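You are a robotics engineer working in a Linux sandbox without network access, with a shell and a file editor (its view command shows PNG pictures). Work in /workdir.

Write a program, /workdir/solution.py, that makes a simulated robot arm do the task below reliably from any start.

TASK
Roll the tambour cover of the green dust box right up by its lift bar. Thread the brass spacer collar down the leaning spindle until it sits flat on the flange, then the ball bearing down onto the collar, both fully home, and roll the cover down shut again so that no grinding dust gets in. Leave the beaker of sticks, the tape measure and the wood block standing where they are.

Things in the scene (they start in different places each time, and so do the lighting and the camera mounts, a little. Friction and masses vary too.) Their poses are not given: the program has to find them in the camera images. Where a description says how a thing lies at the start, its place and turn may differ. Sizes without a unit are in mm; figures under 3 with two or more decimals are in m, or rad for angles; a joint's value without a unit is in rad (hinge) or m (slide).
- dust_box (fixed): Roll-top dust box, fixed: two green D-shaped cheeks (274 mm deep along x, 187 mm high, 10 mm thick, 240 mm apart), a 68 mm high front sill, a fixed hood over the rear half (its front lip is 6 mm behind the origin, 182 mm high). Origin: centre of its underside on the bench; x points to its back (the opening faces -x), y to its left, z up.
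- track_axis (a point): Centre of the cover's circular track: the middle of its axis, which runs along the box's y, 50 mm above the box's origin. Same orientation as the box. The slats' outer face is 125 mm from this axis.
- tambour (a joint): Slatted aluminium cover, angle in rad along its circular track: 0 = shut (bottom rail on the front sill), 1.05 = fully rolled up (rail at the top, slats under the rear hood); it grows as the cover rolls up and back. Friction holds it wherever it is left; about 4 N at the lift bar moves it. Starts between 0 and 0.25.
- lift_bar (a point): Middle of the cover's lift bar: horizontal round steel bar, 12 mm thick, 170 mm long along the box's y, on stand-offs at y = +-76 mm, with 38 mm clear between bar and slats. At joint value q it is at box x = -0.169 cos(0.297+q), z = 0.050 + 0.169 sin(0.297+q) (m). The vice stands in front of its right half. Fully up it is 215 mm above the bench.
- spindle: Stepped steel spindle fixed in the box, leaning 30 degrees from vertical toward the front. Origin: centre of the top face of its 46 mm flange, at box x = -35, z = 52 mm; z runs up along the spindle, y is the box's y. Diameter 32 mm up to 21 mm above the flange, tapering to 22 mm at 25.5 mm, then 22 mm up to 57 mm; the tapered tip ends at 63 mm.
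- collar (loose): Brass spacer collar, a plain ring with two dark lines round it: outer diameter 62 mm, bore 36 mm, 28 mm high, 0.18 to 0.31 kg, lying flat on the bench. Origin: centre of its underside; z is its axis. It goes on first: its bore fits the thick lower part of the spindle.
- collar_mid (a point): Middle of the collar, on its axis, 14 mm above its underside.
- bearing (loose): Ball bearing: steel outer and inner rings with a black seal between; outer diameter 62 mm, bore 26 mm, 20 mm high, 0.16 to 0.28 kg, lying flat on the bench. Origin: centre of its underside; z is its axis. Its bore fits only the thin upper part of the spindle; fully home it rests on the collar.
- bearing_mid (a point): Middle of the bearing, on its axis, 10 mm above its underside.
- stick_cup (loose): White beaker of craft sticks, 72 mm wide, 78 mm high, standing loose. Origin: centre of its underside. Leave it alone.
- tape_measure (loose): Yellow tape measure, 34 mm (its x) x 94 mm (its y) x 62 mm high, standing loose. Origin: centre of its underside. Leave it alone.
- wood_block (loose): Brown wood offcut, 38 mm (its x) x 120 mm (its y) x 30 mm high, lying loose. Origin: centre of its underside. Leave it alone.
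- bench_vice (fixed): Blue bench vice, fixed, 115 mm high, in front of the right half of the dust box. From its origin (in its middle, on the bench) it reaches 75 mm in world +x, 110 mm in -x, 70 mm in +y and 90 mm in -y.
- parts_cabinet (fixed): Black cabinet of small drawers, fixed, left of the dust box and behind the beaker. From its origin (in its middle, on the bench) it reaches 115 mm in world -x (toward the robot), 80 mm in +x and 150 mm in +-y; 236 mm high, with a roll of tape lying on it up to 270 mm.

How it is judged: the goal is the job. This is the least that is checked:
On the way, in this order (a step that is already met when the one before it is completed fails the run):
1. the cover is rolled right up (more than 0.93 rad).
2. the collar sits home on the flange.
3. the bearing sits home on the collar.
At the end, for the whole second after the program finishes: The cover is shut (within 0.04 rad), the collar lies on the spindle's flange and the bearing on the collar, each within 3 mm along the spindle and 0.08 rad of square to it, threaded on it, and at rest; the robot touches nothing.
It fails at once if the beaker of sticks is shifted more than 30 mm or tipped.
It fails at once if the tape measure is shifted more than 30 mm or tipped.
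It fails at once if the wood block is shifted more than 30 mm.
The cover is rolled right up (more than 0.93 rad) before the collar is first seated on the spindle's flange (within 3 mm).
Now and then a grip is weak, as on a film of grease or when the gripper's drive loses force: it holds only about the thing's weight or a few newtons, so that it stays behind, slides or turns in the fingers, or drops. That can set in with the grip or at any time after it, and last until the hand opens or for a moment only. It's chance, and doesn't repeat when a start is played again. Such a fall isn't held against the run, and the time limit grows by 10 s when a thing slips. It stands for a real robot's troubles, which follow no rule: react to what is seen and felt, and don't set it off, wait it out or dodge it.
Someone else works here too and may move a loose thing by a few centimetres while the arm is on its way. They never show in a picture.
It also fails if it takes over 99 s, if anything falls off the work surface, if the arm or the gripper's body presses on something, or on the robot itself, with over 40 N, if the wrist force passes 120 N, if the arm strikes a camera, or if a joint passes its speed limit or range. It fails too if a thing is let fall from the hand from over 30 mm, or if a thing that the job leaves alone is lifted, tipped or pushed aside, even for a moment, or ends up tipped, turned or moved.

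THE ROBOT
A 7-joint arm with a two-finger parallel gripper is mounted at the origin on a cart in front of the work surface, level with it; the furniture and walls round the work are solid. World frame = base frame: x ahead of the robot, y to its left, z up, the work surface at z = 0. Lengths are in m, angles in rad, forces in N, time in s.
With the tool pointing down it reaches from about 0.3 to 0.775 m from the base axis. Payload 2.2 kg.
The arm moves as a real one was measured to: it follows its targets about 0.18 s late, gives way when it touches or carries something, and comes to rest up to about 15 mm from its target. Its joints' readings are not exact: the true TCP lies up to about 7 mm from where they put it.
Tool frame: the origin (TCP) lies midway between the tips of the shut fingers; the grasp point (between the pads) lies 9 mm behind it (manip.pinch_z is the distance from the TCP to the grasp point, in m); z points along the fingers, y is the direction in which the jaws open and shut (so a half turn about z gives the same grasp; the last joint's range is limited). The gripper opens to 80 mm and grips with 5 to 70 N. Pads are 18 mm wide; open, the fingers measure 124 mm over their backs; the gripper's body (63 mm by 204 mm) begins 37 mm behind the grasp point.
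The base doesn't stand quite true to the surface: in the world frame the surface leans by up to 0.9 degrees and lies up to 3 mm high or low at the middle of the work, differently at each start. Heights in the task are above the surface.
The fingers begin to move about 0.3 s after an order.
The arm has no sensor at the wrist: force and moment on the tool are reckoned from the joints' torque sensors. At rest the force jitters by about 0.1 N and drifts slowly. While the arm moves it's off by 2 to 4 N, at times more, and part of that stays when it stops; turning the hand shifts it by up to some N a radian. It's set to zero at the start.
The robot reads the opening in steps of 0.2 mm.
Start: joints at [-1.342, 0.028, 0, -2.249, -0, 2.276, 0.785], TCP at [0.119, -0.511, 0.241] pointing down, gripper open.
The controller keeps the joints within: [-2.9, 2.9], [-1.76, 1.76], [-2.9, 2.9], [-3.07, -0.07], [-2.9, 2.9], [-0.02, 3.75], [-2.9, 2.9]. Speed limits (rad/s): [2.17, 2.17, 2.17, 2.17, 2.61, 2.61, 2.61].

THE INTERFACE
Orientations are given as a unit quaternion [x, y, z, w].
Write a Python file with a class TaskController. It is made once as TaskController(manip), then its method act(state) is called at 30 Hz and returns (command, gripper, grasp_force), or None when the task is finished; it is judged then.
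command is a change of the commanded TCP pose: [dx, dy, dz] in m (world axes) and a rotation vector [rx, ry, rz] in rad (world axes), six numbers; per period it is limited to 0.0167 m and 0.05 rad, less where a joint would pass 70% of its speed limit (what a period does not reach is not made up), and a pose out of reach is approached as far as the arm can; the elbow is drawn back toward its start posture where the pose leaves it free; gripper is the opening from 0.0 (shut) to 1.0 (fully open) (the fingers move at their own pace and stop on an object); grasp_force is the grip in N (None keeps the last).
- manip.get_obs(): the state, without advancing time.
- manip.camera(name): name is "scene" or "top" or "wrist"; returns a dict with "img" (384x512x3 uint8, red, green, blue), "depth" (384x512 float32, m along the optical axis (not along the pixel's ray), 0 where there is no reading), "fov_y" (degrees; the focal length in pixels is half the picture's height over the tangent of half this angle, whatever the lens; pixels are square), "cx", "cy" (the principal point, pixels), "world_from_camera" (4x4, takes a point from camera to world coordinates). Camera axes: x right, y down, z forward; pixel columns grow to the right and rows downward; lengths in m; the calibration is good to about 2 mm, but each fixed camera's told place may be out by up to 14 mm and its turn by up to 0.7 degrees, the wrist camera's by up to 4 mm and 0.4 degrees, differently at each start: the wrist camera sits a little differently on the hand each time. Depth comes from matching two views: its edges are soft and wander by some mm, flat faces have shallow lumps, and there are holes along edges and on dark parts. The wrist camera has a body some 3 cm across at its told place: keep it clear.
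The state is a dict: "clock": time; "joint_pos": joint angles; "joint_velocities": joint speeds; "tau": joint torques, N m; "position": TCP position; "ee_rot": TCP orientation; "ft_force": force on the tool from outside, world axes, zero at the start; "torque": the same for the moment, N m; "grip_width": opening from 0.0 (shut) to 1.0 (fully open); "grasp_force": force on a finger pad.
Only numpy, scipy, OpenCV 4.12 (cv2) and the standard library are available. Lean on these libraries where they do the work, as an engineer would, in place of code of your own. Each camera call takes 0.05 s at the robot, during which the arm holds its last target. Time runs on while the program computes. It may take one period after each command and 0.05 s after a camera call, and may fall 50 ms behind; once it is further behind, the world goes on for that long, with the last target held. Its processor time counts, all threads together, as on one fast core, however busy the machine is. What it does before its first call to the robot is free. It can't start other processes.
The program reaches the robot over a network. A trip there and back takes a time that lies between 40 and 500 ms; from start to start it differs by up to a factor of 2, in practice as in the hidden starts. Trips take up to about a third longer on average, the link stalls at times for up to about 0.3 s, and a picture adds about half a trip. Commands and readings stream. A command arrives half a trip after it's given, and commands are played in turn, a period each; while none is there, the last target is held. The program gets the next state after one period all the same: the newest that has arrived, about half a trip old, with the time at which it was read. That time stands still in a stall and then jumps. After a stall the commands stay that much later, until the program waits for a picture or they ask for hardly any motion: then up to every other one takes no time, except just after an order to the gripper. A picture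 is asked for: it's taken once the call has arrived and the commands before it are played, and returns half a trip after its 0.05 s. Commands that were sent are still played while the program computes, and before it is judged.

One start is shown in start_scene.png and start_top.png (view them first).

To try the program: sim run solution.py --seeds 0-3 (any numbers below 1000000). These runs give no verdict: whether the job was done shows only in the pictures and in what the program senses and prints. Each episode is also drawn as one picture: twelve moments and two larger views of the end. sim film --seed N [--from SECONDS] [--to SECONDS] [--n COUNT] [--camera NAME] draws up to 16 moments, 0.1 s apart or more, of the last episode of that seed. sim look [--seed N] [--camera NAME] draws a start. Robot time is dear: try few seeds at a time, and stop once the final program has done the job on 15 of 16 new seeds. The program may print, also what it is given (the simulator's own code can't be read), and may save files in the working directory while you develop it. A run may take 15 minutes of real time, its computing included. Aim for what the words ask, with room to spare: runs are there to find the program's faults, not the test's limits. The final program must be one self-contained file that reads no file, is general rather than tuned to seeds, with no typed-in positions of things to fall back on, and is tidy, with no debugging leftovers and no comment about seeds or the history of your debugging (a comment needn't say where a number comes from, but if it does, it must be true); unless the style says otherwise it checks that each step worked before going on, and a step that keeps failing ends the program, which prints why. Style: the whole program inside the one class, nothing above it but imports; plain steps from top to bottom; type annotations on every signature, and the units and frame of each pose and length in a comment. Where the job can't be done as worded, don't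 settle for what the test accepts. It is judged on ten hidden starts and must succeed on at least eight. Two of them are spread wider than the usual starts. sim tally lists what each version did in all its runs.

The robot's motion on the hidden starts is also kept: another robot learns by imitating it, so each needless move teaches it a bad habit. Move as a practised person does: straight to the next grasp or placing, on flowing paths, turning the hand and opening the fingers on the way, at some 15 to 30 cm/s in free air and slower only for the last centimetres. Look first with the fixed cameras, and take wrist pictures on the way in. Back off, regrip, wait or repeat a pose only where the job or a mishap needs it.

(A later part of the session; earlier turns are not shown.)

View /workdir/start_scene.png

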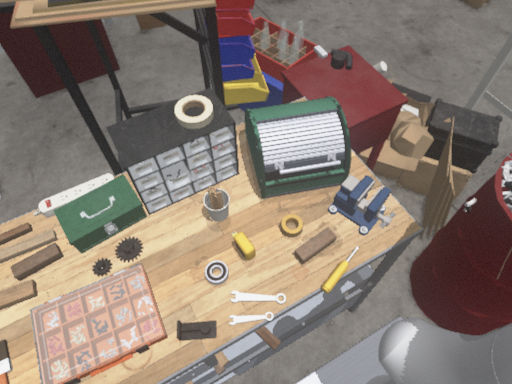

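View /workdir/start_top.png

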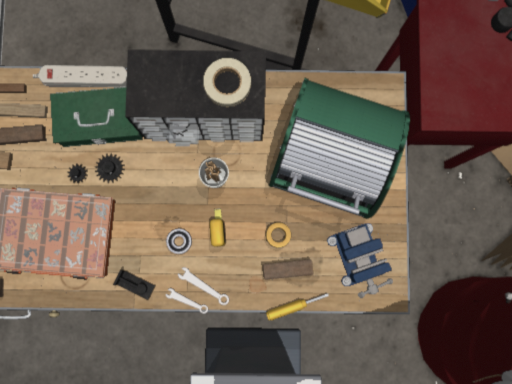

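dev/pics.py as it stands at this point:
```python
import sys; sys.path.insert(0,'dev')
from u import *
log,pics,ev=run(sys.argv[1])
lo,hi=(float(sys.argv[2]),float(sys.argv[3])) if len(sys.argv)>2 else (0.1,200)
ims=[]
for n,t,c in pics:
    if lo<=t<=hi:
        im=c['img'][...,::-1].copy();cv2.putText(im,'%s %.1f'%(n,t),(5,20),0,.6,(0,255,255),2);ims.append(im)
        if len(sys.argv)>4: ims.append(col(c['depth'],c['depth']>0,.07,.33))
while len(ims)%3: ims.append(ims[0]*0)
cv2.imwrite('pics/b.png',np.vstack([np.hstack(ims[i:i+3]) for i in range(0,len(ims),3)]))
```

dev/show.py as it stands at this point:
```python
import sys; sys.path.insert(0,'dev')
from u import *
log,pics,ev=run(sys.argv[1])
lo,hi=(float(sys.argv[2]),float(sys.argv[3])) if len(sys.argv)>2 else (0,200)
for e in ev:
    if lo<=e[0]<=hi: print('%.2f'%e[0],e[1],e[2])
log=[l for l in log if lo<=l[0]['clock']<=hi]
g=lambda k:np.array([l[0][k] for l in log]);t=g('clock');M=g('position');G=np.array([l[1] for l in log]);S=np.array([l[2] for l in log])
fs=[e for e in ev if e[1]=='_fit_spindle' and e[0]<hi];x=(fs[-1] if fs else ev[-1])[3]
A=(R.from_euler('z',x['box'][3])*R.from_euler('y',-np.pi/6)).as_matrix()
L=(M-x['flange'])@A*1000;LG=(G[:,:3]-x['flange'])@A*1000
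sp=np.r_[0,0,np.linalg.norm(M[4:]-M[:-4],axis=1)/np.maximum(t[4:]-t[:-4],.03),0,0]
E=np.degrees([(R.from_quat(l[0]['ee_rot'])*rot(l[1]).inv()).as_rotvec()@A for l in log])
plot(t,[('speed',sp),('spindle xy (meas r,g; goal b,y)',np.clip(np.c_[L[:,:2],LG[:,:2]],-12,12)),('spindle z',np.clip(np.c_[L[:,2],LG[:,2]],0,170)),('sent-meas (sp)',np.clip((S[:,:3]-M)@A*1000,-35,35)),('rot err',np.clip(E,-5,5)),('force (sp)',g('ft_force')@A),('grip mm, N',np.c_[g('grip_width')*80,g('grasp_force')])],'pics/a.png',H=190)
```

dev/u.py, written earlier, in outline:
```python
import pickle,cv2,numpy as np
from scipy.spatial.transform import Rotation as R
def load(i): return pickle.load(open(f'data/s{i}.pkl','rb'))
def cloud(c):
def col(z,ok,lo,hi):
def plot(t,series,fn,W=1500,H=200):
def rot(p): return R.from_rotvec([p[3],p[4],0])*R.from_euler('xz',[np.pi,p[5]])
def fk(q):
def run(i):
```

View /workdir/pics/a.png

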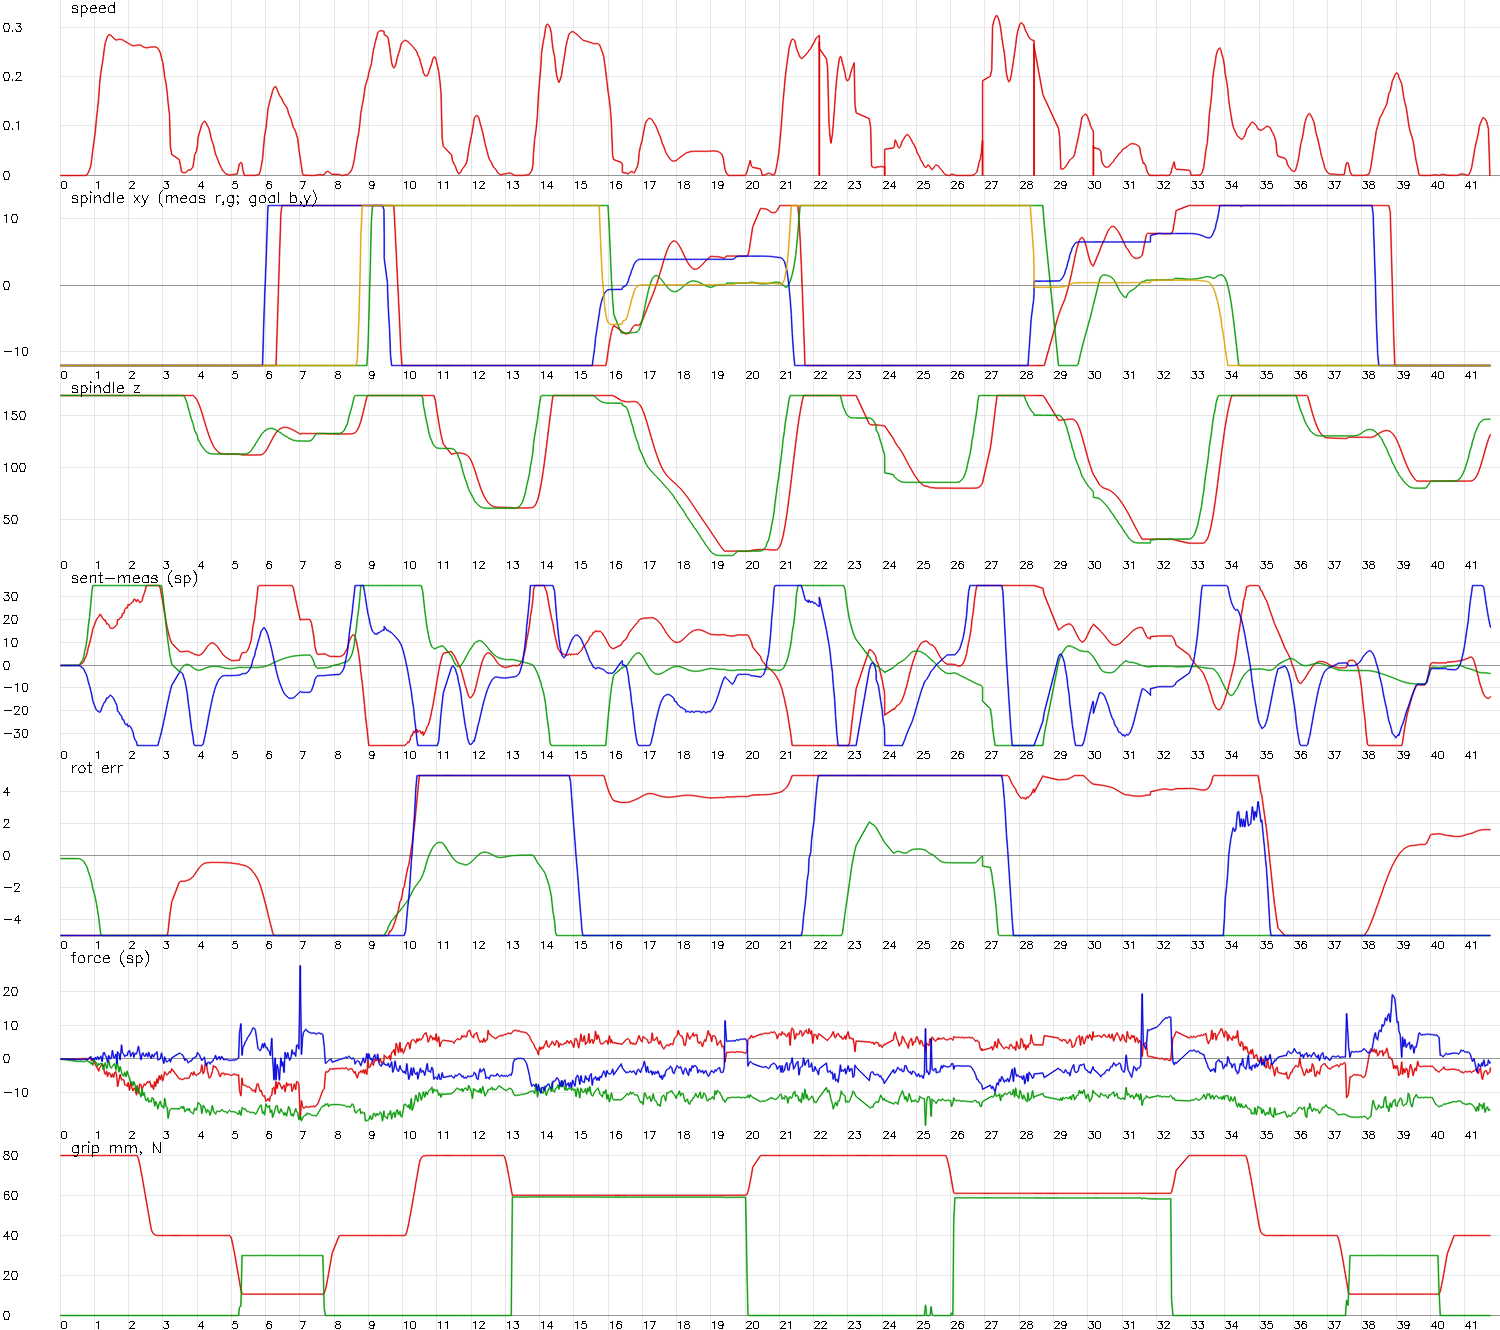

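```bash
cd /workdir; cat >> dev/u.py <<'E'
def rot(p): return R.from_euler('z',np.arctan2(p[1],p[0]))*R.from_rotvec([p[3],-p[4],0])*R.from_euler('xz',[np.pi,p[5]])
E
python3 dev/pics.py 1 5 41; python3 dev/show.py 1 9 21 >/dev/null
```

View /workdir/pics/b.png

View /workdir/pics/a.png

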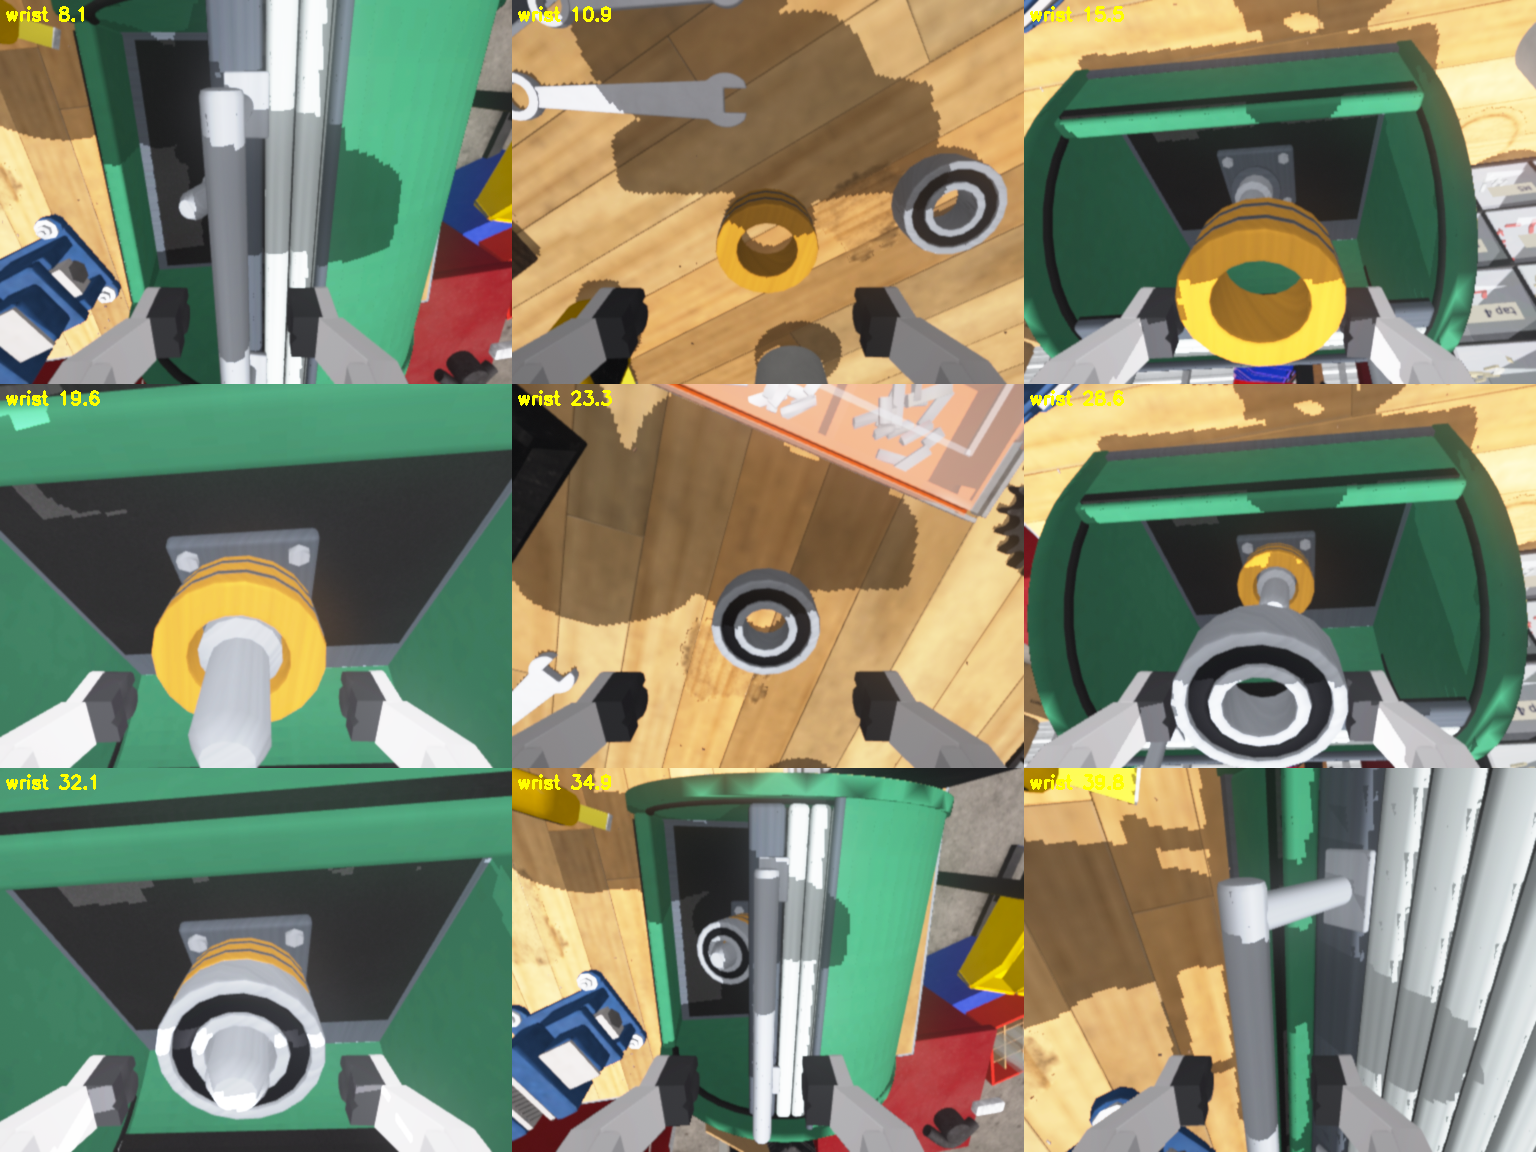

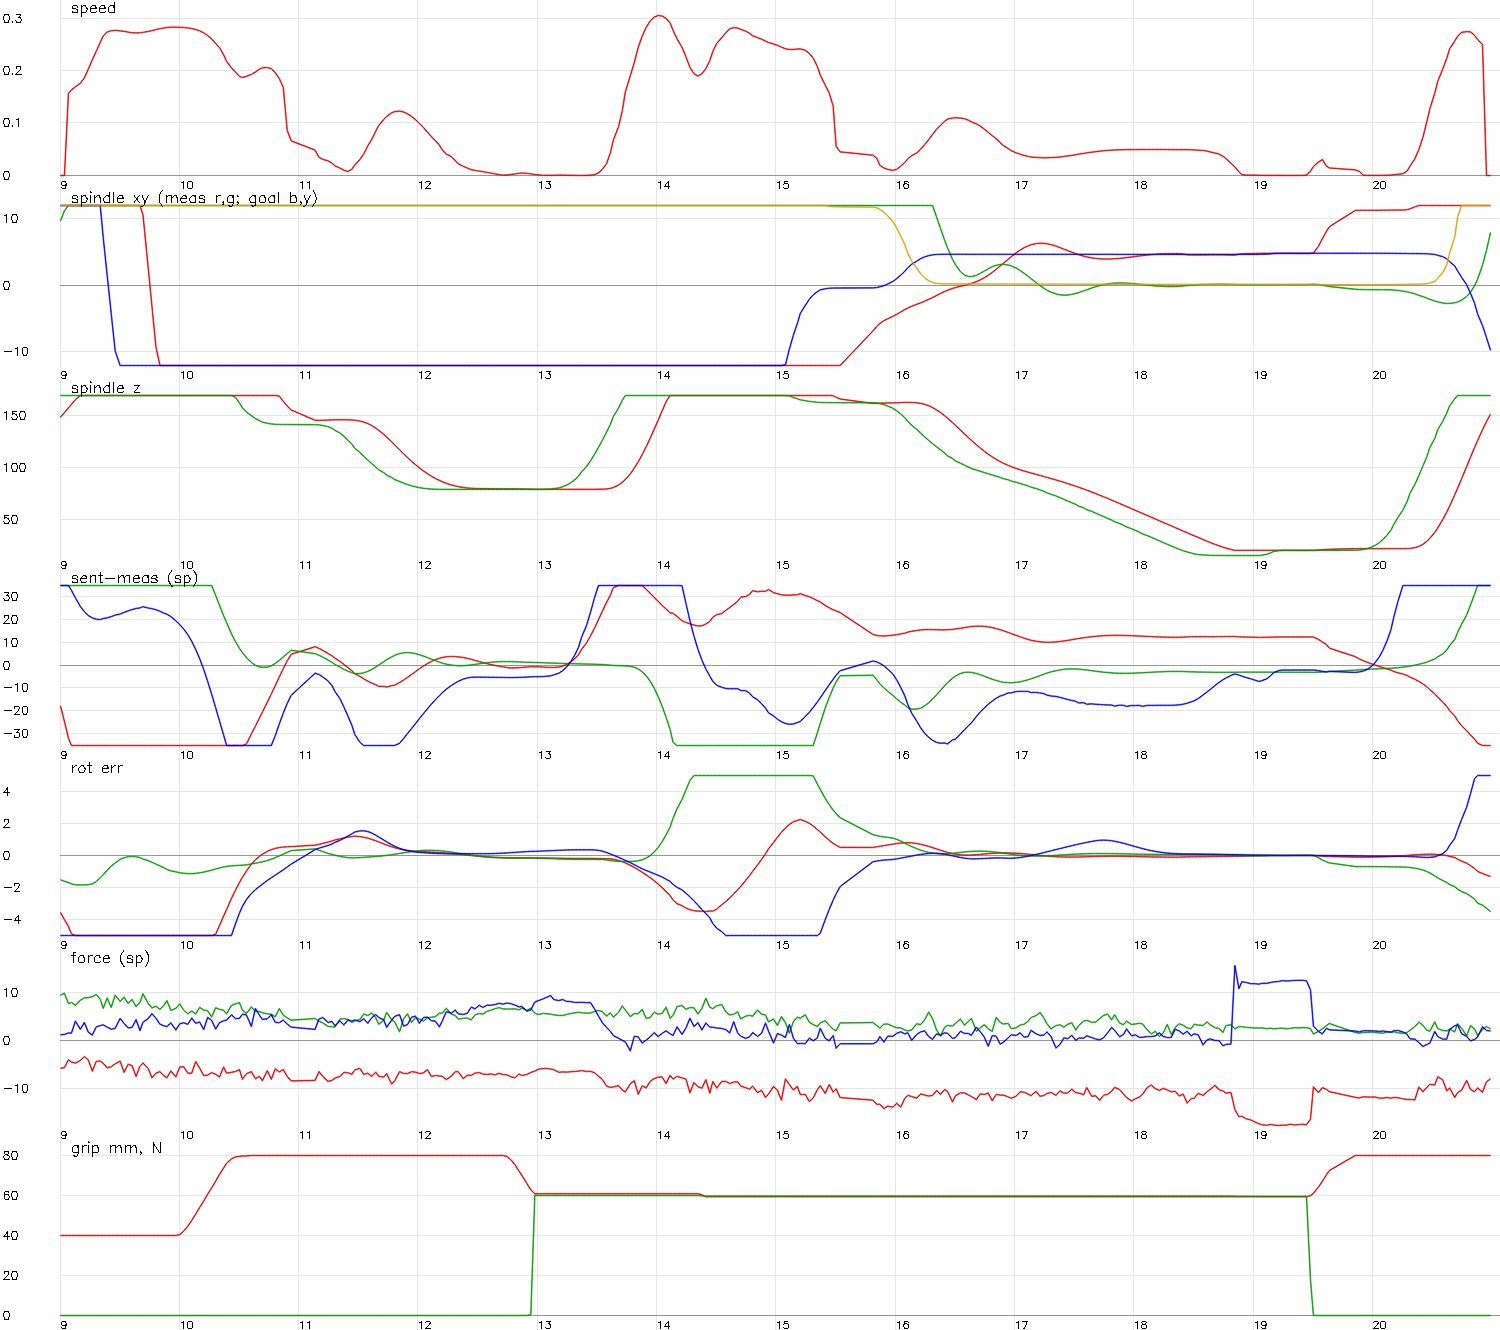

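```bash
cd /workdir; cat > dev/a.py <<'E'
import sys; sys.path.insert(0,'dev')
from u import *
from scipy.optimize import least_squares
import re
for sd in (0,1):
    log,pics,ev=run(sd);t=np.array([l[0]['clock'] for l in log])
    for e in ev:
        if e[1]=='_take':
            i=np.searchsorted(t,e[0]);o=[]
            for k in(i-14,i-7,i-1):
                s,g=log[k][:2];o.append(R.from_quat(s['ee_rot']).inv().apply(g[:3]-s['position'])*1000)
            print(sd,e[0],'goal in tool',*np.round(o,1))
        if e[1]=='_carry': print('   ',e[2].split('->')[1])
    d=np.diff(t);print('stalls',[(round(t[i],1),round(d[i],2)) for i in np.where(d>.09)[0] if d[i-1]==0])
log,pics,ev=run(1);t=np.array([l[0]['clock'] for l in log]);S=np.array([l[2][:3] for l in log]);M=np.array([l[0]['position'] for l in log])
k=(t>8.5)&(t<18.6);t,S,M=t[k],S[k],M[k];T=np.arange(t[0],t[-1],.004)
for ax in range(3):
    def f(p):
        d,w,z,fr=p;U=np.interp(T-d,t,S[:,ax]);x=M[0,ax];v=0;X=[]
        for u in U:
            v+=.004*(w*w*(u-x-fr*np.tanh(v/.005))-2*z*w*v);x+=.004*v;X.append(x)
        return np.interp(t,T,X)-M[:,ax]
    r=least_squares(f,[.1,10,.8,.003],x_scale=[.1,10,1,.003]);print(ax,r.x,np.std(r.fun))
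E
python3 dev/a.py
```

```text
0 5.3667 goal in tool [-0.1 -2.6  0.3] [ 0.2 -2.6  0.2] [ 0.4  0.6 -1. ]
0 13.2583 goal in tool [ 2.4 -1.1  2.4] [ 2.3 -1.2  2. ] [ 1.9 -1.2  1.3]
     ([ 0.003  -0.0004  0.0193], [ 0.0161  0.0029 -0.9999]) 
0 26.1417 goal in tool [ 3.7 -3.3 -4.1] [ 4.8 -3.8 -3.5] [ 5.  -3.6 -3.5]
     ([ 0.0065 -0.0005  0.0033], [ 0.0063 -0.0021 -1.    ]) 
0 37.7167 goal in tool [-1.2 -3.  -1.2] [-1.5 -3.  -1.4] [-1.5  0.5 -1.6]
stalls [(np.float64(9.4), np.float64(0.09)), (np.float64(16.4), np.float64(0.11)), (np.float64(22.2), np.float64(0.21)), (np.float64(24.1), np.float64(0.26)), (np.float64(26.9), np.float64(0.23)), (np.float64(28.4), np.float64(0.26)), (np.float64(30.2), np.float64(0.18)), (np.float64(31.8), np.float64(0.18))]
1 5.4167 goal in tool [ 0.1 -2.3  0.4] [-0.2 -2.4  0.3] [ 0.1  0.7 -0.9]
1 13.0417 goal in tool [ 1.8 -1.3  2. ] [ 2.  -1.1  1.9] [ 1.7 -1.3  1.3]
     ([0.0046 0.0002 0.02  ], [-0.0003 -0.0017 -1.    ]) 
1 25.4583 goal in tool [ 0.4 -2.9  2.8] [ 0.3 -2.5  2.1] [-0.8 -1.9  1. ]
     ([0.0006 0.0001 0.0074], [-0.0008 -0.0038 -1.    ]) 
1 37.05 goal in tool [ 0.7 -2.7 -0.8] [ 1.  -2.6 -0.9] [ 0.8  0.7 -1.1]
stalls [(np.float64(26.8), np.float64(0.16))]
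0 [0.0053 4.2485 0.6411 0.0077] 0.00560093717015736
1 [0.1276 7.8072 0.5101 0.0067] 0.0023404305313875036
2 [ 0.2361 13.0616  0.7421 -0.003 ] 0.003472277617161001
```

```bash
cd /workdir; cat > dev/a.py <<'E'
import numpy as np
def sim(kp,ki,d,w,z,a):
    x=v=0;U=[0]*200;e=I=0;X=[]
    for k in range(90):
        e+=a*((-x)-e);I+=ki*e/30;U.append(I+kp*e)
        for _ in range(8):
            v+=(w*w*(U[-1-round(d*30)]+1-x)-2*z*w*v)/240;x+=v/240
        X.append(x)
    return np.abs(X[33:]).max()
for a in(.4,1):
 for kp in(0,.2,.35,.5):
  for ki in(1.2,1.6,2,2.5):
    print(a,kp,ki,' '.join('%.2f'%sim(kp,ki,d,w,z,a) for d in(.1,.17,.37) for w,z in((7.8,.5),(9,.7),(5,.65))))
E
python3 dev/a.py
```

```text
0.4 0 1.2 0.21 0.29 0.54 0.23 0.32 0.61 0.45 0.52 0.81
0.4 0 1.6 0.03 0.10 0.38 0.12 0.12 0.47 0.43 0.41 0.74
0.4 0 2 0.19 0.13 0.37 0.30 0.25 0.49 0.68 0.62 0.87
0.4 0 2.5 0.38 0.26 0.53 0.52 0.41 0.68 0.99 0.89 1.17
0.4 0.2 1.2 0.24 0.27 0.39 0.19 0.25 0.44 0.21 0.32 0.67
0.4 0.2 1.6 0.12 0.13 0.25 0.07 0.08 0.31 0.30 0.26 0.59
0.4 0.2 2 0.08 0.01 0.23 0.20 0.11 0.35 0.56 0.48 0.72
0.4 0.2 2.5 0.20 0.13 0.39 0.42 0.27 0.54 0.87 0.75 1.03
0.4 0.35 1.2 0.31 0.28 0.30 0.28 0.23 0.33 0.14 0.17 0.56
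0.4 0.35 1.6 0.22 0.16 0.17 0.19 0.10 0.20 0.31 0.21 0.49
0.4 0.35 2 0.17 0.07 0.17 0.17 0.05 0.28 0.55 0.43 0.67
0.4 0.35 2.5 0.18 0.04 0.31 0.33 0.21 0.47 0.86 0.70 0.97
0.4 0.5 1.2 0.38 0.30 0.22 0.39 0.28 0.22 0.32 0.19 0.45
0.4 0.5 1.6 0.31 0.21 0.10 0.33 0.18 0.12 0.39 0.24 0.42
0.4 0.5 2 0.27 0.14 0.12 0.31 0.13 0.25 0.62 0.45 0.66
0.4 0.5 2.5 0.28 0.10 0.26 0.37 0.13 0.42 0.90 0.70 0.94
1 0 1.2 0.21 0.28 0.49 0.21 0.29 0.55 0.38 0.46 0.77
1 0 1.6 0.04 0.11 0.33 0.06 0.09 0.40 0.36 0.34 0.68
1 0 2 0.13 0.06 0.29 0.24 0.17 0.41 0.60 0.54 0.79
1 0 2.5 0.27 0.17 0.44 0.45 0.31 0.59 0.91 0.79 1.07
1 0.2 1.2 0.27 0.29 0.36 0.23 0.26 0.40 0.15 0.26 0.61
1 0.2 1.6 0.16 0.16 0.22 0.12 0.11 0.25 0.24 0.19 0.52
1 0.2 2 0.11 0.06 0.16 0.11 0.03 0.27 0.49 0.40 0.64
1 0.2 2.5 0.12 0.03 0.30 0.28 0.18 0.44 0.80 0.65 0.93
1 0.35 1.2 0.33 0.30 0.29 0.32 0.28 0.29 0.19 0.13 0.49
1 0.35 1.6 0.24 0.20 0.16 0.24 0.15 0.16 0.27 0.15 0.40
1 0.35 2 0.19 0.12 0.09 0.20 0.08 0.20 0.50 0.36 0.59
1 0.35 2.5 0.18 0.06 0.22 0.24 0.07 0.37 0.79 0.61 0.87
1 0.5 1.2 0.38 0.31 0.23 0.42 0.31 0.21 0.37 0.23 0.37
1 0.5 1.6 0.31 0.23 0.12 0.36 0.22 0.11 0.37 0.19 0.36
1 0.5 2 0.27 0.17 0.08 0.34 0.16 0.16 0.58 0.38 0.58
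1 0.5 2.5 0.26 0.12 0.17 0.37 0.13 0.32 0.85 0.62 0.84
```

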